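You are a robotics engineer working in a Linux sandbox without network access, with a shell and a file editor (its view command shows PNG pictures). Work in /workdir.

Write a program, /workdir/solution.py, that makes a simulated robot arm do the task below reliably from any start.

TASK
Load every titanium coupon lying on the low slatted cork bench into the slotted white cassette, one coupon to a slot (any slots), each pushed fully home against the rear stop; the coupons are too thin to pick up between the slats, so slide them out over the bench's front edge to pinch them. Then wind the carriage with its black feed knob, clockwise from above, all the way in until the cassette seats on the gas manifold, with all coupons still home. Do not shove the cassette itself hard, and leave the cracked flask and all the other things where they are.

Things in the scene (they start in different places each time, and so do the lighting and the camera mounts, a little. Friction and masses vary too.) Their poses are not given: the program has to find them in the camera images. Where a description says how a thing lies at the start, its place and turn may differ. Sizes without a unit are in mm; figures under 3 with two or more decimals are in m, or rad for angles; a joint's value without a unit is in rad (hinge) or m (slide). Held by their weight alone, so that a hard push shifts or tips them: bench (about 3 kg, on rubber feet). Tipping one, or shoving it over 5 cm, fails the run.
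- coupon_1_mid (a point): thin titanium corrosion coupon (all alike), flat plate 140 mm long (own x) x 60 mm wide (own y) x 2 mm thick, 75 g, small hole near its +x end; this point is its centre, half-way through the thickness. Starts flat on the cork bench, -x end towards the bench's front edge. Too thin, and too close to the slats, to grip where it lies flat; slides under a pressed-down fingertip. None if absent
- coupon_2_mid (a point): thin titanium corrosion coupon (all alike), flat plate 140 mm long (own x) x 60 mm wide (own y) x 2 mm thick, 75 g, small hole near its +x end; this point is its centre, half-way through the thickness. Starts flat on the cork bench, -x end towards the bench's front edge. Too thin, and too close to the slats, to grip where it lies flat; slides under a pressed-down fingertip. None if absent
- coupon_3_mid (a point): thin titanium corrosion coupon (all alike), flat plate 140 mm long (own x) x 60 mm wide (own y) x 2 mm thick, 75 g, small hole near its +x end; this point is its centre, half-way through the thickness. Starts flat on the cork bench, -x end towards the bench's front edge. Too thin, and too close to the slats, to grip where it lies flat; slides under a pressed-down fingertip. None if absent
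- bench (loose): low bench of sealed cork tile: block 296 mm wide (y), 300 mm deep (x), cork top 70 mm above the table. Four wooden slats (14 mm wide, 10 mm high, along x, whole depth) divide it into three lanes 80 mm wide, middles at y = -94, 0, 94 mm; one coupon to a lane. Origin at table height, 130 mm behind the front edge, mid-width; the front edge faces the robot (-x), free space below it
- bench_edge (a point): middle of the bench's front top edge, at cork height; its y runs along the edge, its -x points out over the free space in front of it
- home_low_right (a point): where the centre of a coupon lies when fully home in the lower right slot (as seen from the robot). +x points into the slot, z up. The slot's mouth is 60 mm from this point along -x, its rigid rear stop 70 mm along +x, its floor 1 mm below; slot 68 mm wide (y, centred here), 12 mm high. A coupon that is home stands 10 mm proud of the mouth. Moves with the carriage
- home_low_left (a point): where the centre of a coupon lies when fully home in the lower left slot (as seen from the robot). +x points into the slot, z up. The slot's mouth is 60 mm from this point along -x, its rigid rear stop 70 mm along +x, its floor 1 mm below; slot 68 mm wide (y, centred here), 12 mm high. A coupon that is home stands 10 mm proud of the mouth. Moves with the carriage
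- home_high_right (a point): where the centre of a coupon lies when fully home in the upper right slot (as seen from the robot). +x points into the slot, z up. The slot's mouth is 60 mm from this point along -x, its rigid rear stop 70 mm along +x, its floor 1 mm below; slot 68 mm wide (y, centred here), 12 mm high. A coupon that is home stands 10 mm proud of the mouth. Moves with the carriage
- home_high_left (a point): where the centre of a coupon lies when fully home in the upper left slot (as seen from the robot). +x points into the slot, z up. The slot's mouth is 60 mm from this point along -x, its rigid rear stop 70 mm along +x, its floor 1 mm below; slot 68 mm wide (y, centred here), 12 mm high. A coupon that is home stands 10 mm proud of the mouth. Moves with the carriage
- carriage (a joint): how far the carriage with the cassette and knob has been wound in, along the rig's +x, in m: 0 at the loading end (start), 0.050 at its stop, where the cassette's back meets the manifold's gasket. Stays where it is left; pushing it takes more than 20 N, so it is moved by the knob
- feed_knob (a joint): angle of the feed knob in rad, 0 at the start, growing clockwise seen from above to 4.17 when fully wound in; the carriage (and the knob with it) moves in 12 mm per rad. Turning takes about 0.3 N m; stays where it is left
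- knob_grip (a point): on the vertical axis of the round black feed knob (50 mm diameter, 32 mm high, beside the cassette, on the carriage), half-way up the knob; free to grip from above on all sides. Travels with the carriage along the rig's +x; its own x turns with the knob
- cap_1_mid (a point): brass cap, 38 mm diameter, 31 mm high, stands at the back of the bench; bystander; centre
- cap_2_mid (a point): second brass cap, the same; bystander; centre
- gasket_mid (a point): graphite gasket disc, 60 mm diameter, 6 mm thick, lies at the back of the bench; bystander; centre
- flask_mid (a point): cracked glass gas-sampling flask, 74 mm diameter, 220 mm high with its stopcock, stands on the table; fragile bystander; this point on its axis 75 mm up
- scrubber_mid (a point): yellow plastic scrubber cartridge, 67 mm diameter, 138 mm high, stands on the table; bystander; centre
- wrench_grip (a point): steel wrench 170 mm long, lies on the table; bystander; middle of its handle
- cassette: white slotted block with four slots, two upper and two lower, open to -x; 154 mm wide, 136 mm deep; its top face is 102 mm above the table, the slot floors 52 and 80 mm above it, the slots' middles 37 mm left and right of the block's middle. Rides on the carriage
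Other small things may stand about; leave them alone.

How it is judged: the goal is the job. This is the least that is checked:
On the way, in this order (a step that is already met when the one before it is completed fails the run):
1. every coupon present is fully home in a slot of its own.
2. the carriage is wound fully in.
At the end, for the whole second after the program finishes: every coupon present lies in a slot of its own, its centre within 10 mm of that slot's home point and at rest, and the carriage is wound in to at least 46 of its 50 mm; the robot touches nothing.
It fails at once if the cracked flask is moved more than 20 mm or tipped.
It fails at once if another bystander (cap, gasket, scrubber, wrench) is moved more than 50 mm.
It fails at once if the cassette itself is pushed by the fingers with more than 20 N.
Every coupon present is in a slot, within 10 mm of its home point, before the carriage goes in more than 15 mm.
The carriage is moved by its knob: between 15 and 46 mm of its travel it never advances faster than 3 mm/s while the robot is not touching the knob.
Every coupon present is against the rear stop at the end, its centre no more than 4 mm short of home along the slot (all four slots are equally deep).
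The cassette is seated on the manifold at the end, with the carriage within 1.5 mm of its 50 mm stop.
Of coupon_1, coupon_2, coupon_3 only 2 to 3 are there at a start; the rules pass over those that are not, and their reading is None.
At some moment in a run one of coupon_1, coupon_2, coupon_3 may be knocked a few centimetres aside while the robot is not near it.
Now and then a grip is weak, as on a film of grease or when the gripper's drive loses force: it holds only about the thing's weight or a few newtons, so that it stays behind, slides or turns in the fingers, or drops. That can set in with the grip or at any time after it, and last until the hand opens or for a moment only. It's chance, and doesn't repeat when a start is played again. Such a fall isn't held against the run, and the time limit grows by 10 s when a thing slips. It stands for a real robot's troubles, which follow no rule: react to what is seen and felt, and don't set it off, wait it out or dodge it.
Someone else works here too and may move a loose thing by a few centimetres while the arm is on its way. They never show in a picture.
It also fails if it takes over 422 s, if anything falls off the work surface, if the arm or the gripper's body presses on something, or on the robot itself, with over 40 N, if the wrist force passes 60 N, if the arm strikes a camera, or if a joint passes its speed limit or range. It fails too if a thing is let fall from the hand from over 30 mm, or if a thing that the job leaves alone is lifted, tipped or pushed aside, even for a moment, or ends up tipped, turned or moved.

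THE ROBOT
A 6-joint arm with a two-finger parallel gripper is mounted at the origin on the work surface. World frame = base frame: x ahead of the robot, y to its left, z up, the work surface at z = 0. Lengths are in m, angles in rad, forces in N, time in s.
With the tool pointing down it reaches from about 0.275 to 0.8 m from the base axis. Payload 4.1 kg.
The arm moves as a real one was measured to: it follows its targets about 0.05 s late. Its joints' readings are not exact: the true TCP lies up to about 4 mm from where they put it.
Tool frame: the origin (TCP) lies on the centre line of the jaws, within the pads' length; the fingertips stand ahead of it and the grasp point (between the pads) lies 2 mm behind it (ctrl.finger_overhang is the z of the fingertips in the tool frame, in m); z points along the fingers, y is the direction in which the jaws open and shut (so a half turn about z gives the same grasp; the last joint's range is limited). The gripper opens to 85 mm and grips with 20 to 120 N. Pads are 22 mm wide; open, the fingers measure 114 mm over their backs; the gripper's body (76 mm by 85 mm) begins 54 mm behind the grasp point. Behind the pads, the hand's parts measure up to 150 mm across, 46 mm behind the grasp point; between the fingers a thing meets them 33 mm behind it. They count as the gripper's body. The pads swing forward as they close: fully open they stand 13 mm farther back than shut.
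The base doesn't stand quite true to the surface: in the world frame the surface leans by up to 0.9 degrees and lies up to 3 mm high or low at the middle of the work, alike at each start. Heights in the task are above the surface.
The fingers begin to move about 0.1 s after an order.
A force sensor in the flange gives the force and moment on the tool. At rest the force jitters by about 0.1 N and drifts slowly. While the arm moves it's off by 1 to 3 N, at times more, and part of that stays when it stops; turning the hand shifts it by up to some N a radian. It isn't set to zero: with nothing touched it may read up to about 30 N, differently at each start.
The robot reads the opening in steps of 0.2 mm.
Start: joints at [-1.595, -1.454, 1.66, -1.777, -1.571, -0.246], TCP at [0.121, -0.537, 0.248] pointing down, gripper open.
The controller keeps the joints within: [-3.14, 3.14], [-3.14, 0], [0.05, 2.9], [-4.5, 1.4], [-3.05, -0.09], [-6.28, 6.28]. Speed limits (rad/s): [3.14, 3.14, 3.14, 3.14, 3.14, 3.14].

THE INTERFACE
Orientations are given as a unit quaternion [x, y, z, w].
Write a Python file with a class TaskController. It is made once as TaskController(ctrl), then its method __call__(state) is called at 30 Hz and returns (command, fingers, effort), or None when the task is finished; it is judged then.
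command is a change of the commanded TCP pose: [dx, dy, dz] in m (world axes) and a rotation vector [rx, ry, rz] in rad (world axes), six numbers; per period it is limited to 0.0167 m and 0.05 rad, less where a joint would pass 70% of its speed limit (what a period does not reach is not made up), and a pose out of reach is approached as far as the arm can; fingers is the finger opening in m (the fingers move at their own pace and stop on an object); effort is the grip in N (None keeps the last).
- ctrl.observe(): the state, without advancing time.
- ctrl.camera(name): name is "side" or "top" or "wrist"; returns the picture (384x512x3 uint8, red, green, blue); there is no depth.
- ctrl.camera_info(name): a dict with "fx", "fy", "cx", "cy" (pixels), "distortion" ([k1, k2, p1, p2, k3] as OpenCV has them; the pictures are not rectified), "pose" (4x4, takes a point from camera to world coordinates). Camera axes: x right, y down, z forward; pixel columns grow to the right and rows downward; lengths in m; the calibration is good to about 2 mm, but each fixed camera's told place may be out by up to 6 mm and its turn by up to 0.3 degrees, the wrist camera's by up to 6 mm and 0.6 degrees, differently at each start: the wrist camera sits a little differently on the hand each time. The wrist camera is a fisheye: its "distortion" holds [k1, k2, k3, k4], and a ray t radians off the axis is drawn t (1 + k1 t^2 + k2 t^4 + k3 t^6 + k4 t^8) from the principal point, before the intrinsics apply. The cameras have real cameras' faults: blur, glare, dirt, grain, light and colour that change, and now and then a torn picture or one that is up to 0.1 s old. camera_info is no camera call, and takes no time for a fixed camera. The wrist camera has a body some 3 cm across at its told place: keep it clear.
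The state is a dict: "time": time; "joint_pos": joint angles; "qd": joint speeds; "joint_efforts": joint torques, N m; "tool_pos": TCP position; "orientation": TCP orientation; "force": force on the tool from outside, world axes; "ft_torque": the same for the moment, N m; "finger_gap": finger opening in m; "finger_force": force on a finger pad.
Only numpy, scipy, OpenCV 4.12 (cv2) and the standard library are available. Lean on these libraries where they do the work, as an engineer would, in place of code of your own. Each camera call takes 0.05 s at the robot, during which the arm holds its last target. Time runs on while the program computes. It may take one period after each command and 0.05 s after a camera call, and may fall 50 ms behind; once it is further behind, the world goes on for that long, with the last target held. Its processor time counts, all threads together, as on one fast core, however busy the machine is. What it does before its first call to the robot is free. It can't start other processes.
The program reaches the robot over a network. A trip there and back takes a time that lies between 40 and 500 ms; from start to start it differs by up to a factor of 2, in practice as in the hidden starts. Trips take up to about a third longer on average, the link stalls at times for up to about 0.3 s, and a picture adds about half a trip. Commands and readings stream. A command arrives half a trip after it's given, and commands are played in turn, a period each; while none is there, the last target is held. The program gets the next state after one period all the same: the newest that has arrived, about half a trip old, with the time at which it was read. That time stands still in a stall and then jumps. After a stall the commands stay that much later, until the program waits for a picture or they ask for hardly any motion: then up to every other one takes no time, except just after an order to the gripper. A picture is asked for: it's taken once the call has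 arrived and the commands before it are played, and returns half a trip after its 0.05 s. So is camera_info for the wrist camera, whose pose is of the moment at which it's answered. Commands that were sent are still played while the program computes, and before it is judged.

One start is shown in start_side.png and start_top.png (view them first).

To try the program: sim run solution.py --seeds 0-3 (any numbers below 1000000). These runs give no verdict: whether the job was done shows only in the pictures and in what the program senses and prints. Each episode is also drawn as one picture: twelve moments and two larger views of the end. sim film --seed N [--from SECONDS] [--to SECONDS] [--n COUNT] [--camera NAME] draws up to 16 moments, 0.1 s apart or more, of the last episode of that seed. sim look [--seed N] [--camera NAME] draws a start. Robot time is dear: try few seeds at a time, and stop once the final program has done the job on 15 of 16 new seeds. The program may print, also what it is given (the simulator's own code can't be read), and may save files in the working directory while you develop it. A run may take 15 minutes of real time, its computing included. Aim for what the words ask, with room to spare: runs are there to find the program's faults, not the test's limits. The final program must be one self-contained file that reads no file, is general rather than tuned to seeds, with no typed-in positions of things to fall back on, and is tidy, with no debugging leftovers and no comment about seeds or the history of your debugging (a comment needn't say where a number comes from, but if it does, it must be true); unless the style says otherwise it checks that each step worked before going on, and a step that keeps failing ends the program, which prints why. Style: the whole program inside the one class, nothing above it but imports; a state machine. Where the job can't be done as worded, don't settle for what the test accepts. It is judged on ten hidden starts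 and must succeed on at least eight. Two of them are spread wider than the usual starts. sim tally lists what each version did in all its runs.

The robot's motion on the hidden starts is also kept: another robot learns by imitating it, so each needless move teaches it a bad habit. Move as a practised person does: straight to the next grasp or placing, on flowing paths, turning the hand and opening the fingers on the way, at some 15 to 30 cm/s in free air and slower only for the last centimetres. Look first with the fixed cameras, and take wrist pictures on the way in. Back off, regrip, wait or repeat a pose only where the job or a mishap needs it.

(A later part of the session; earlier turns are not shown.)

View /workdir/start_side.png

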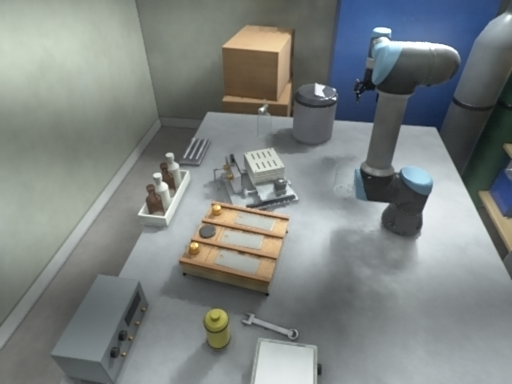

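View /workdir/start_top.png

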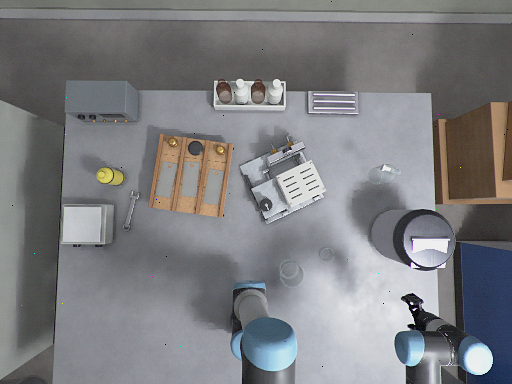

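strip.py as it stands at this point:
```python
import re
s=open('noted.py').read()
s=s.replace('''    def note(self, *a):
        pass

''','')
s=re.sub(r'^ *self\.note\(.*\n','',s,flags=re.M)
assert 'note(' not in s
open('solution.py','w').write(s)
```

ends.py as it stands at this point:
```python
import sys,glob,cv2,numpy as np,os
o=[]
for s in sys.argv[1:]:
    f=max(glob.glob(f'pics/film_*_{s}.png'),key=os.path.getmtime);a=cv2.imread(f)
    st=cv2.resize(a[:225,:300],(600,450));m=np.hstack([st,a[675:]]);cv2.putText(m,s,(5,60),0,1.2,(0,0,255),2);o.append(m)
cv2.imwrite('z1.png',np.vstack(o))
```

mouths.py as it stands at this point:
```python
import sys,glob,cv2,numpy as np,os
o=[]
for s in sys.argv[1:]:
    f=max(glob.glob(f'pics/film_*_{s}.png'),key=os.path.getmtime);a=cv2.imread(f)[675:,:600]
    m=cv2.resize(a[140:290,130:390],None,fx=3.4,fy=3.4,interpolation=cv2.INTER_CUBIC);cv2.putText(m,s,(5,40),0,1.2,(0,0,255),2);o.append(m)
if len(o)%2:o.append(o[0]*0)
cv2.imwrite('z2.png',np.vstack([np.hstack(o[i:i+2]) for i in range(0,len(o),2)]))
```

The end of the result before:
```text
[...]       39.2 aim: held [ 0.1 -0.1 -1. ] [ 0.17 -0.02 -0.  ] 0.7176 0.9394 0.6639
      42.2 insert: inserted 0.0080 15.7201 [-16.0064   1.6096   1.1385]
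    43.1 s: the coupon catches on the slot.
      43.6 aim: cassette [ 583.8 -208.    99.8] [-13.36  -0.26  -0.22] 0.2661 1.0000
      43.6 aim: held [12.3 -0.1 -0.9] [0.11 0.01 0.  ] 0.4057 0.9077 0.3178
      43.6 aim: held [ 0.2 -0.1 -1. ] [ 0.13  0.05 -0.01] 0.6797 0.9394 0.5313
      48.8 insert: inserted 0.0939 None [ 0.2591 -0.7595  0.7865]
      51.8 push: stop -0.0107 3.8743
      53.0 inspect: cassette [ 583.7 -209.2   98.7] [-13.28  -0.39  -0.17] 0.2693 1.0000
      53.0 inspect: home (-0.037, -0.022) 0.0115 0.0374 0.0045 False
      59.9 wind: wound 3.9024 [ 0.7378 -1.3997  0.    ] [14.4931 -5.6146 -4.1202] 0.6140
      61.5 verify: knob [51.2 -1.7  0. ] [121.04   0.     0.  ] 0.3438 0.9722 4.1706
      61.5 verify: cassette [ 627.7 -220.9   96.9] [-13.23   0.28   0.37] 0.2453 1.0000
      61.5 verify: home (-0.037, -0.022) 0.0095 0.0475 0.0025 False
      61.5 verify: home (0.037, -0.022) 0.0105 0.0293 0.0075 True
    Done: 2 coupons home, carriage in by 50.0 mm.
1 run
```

```bash
cd /workdir && sed -i 's/leash + 0.6 \* (reached - zone\[1\]))/leash + reached - zone[1])/' noted.py && python3 strip.py && awk 'length>120' solution.py; grep -n -A3 'bound = ' solution.py; md5sum solution.py; sim run solution.py --seeds 146-149 | grep -v -e drawn -e printed; sim tally | tail -1; python3 ends.py 146 147 148 149; python3 mouths.py 146 147 148 149
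```

View /workdir/z1.png

View /workdir/z2.png

```text
664:            bound = reached + np.clip(max(zone[0] - reached, leash + reached - zone[1]), leash, lead)
665-            pace = np.clip((min(bound, length + 0.001) - sent) / 0.1, 0, min(speed, pace + 0.4 * self.DT))
666-            sent = min(sent + pace * self.DT, length)
667-            waited = waited + 1 if pace < 1e-4 or sent == length else 0
693547f85725c231a8a4e57bc49beed3  solution.py
seed 146: ran (63.52 s, 2.1 s of it while the program computed)
  peaks (forces smoothed over 0.04 s; joint_speed as a share of its limit): {'wrist_N': 19.32, 'joint_speed': 0.41}
    13.5 s: the coupon slips in the fingers.
    18.0 s: the coupon slips in the fingers.
    Done: 2 coupons home, carriage in by 49.8 mm.
seed 147: ran (66.22 s, 1.72 s of it while the program computed)
  peaks (forces smoothed over 0.04 s; joint_speed as a share of its limit): {'wrist_N': 19.13, 'joint_speed': 0.41}
    49.3 s: a coupon does not look home.
    Done: 2 coupons home, carriage in by 49.9 mm.
seed 148: ran (68.14 s, 1.89 s of it while the program computed)
  peaks (forces smoothed over 0.04 s; joint_speed as a share of its limit): {'wrist_N': 22.08, 'joint_speed': 0.41}; upsets: ['coupon_2 knocked at 30.5 s']
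    14.0 s: the coupon slips in the fingers.
    51.5 s: a coupon does not look home.
    Done: 2 coupons home, carriage in by 49.9 mm.
seed 149: ran (59.96 s, 1.48 s of it while the program computed)
  peaks (forces smoothed over 0.04 s; joint_speed as a share of its limit): {'wrist_N': 20.49, 'joint_speed': 0.41}
    32.7 s: the coupon slips in the fingers.
    Done: 2 coupons home, carriage in by 49.9 mm.
4 run
version 39, solution.py as it stands: 4 runs, on seeds 146-149; peak wrist force 22 N, highest fall 1 mm, largest shift of a thing to be left alone 0 mm
```

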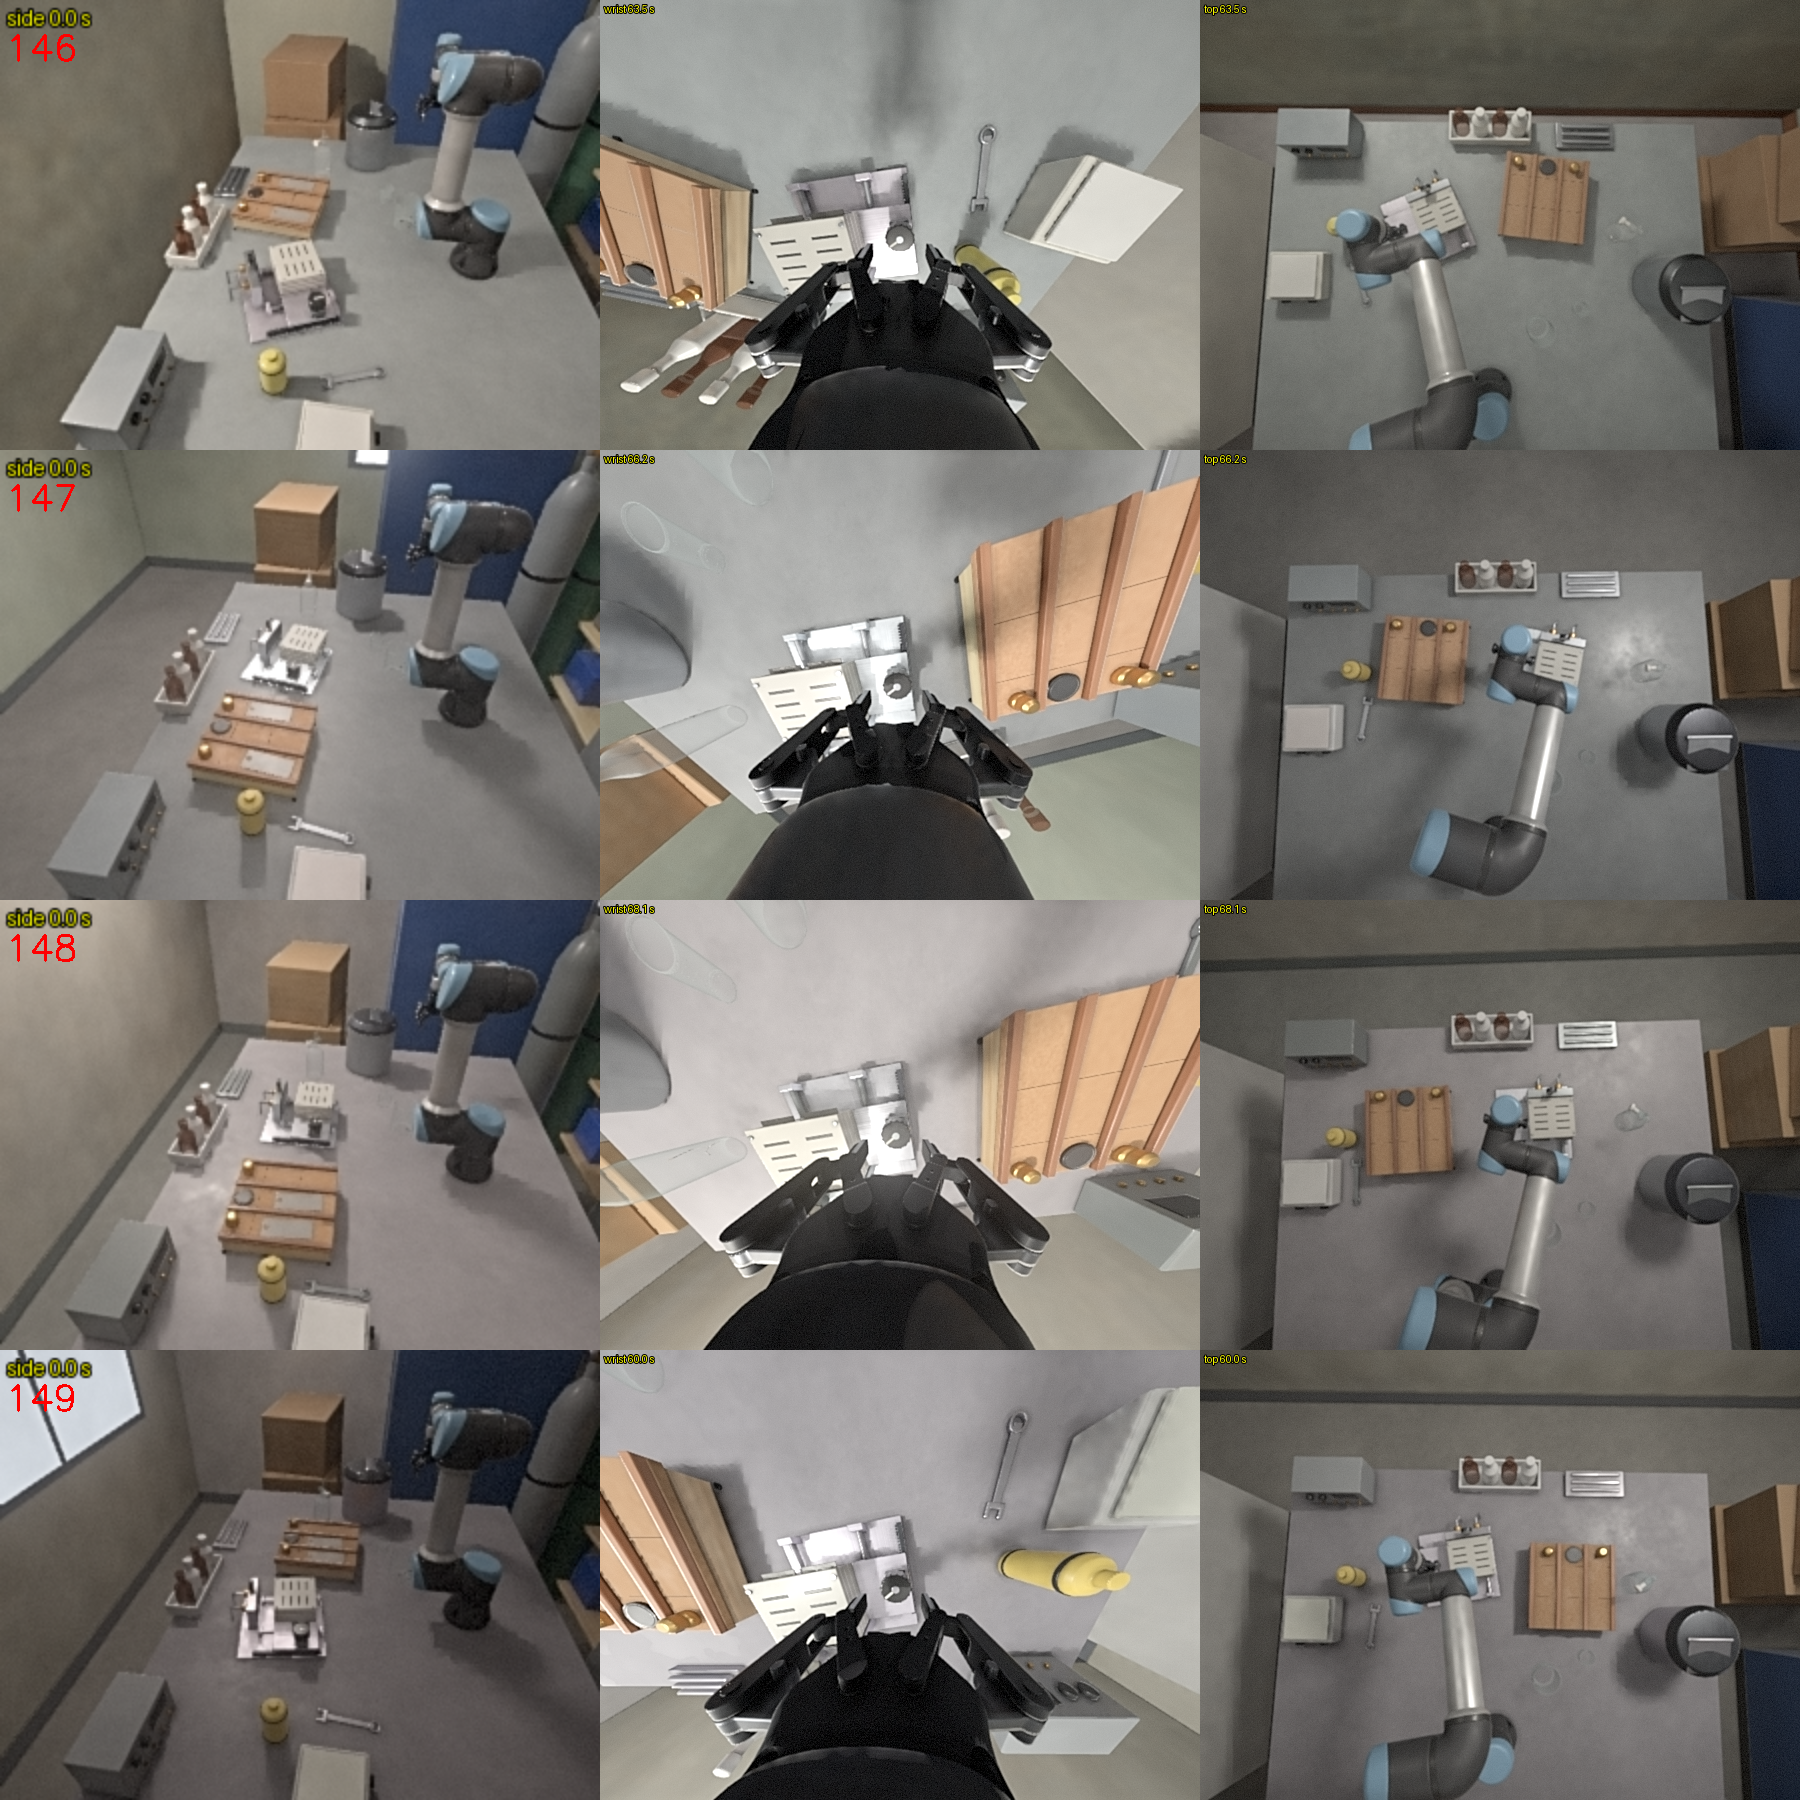

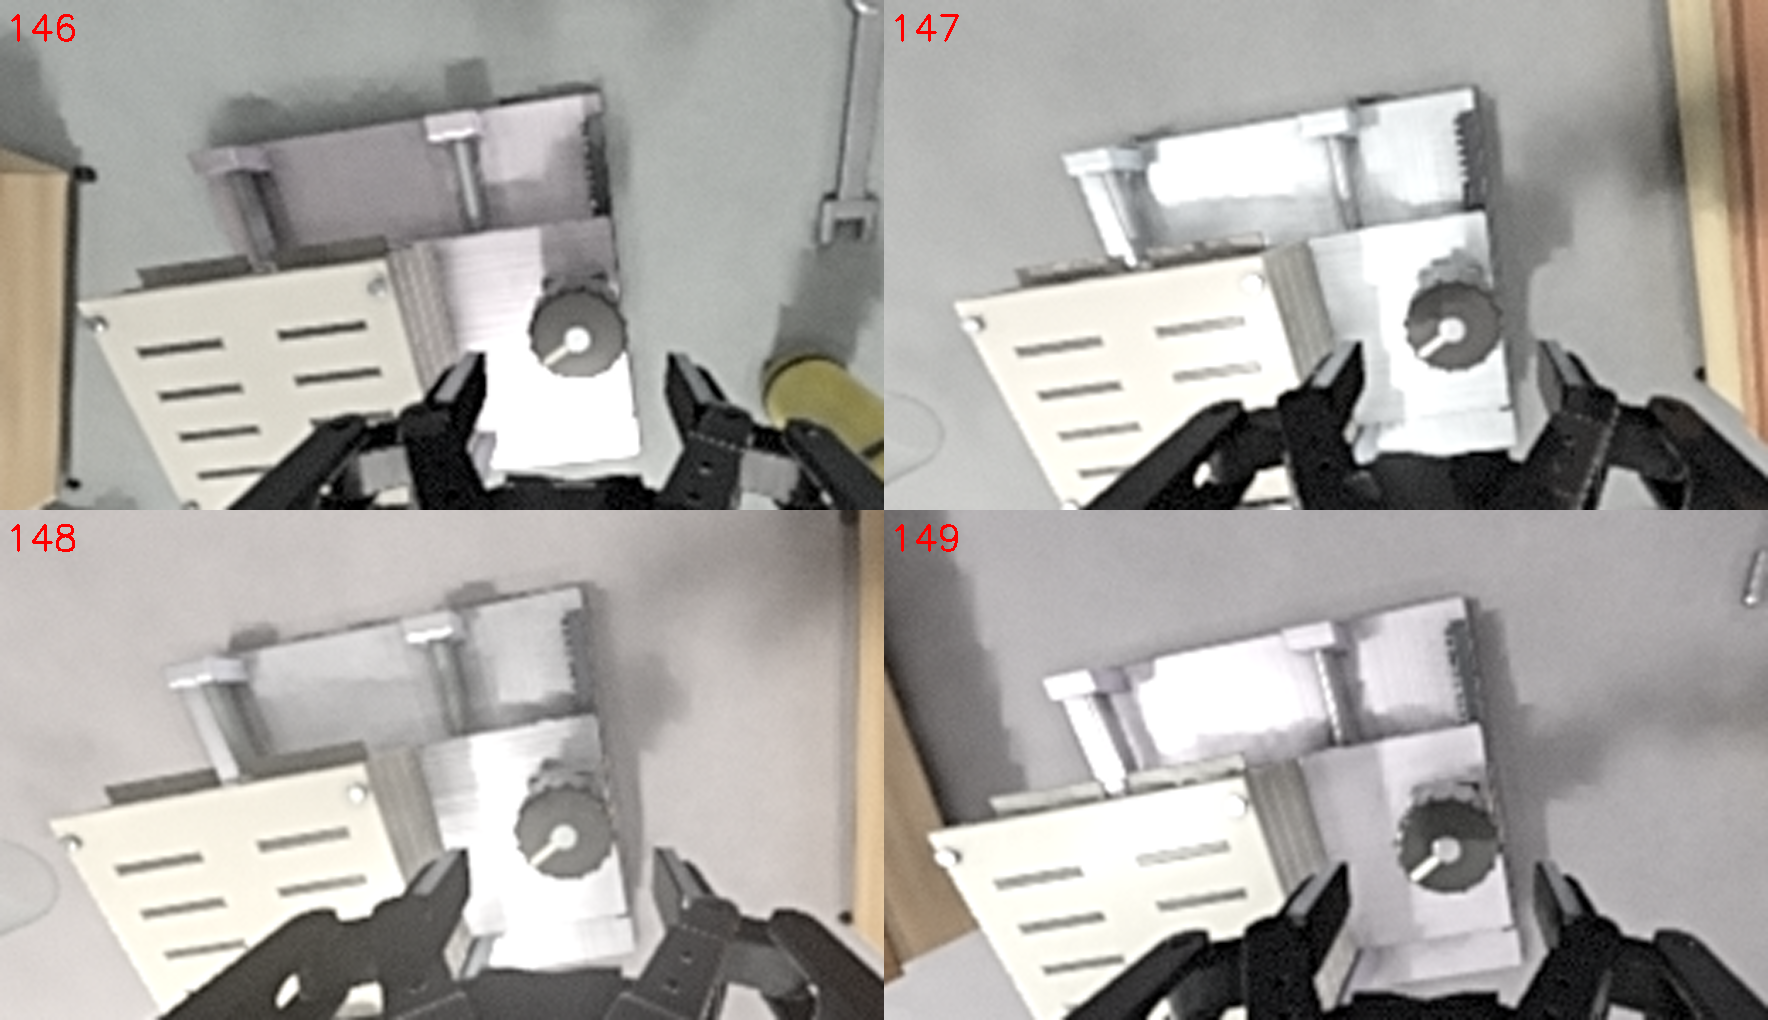

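```bash
cd /workdir && sim run solution.py --seeds 150-153 | grep -v -e drawn -e printed; sim tally | tail -1; python3 ends.py 150 151 152 153; python3 mouths.py 150 151 152 153
```

View /workdir/z1.png

View /workdir/z2.png

```text
seed 150: ran (48.74 s, 1.75 s of it while the program computed)
  peaks (forces smoothed over 0.04 s; joint_speed as a share of its limit): {'wrist_N': 20.58, 'joint_speed': 0.41}
    Done: 2 coupons home, carriage in by 49.8 mm.
seed 151: ran (54.58 s, 1.45 s of it while the program computed)
  peaks (forces smoothed over 0.04 s; joint_speed as a share of its limit): {'wrist_N': 18.5, 'joint_speed': 0.42}
    Done: 2 coupons home, carriage in by 49.9 mm.
seed 152: ran (67.43 s, 1.94 s of it while the program computed)
  peaks (forces smoothed over 0.04 s; joint_speed as a share of its limit): {'wrist_N': 21.64, 'joint_speed': 0.41}
    Done: 3 coupons home, carriage in by 49.7 mm.
seed 153: ran (49.83 s, 1.69 s of it while the program computed)
  peaks (forces smoothed over 0.04 s; joint_speed as a share of its limit): {'wrist_N': 21.07, 'joint_speed': 0.41}; upsets: ['coupon_2 knocked at 41.5 s']
    Done: 2 coupons home, carriage in by 49.9 mm.
4 run
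version 39, solution.py as it stands: 8 runs, on seeds 146-153; peak wrist force 22 N, highest fall 1 mm, largest shift of a thing to be left alone 0 mm
```

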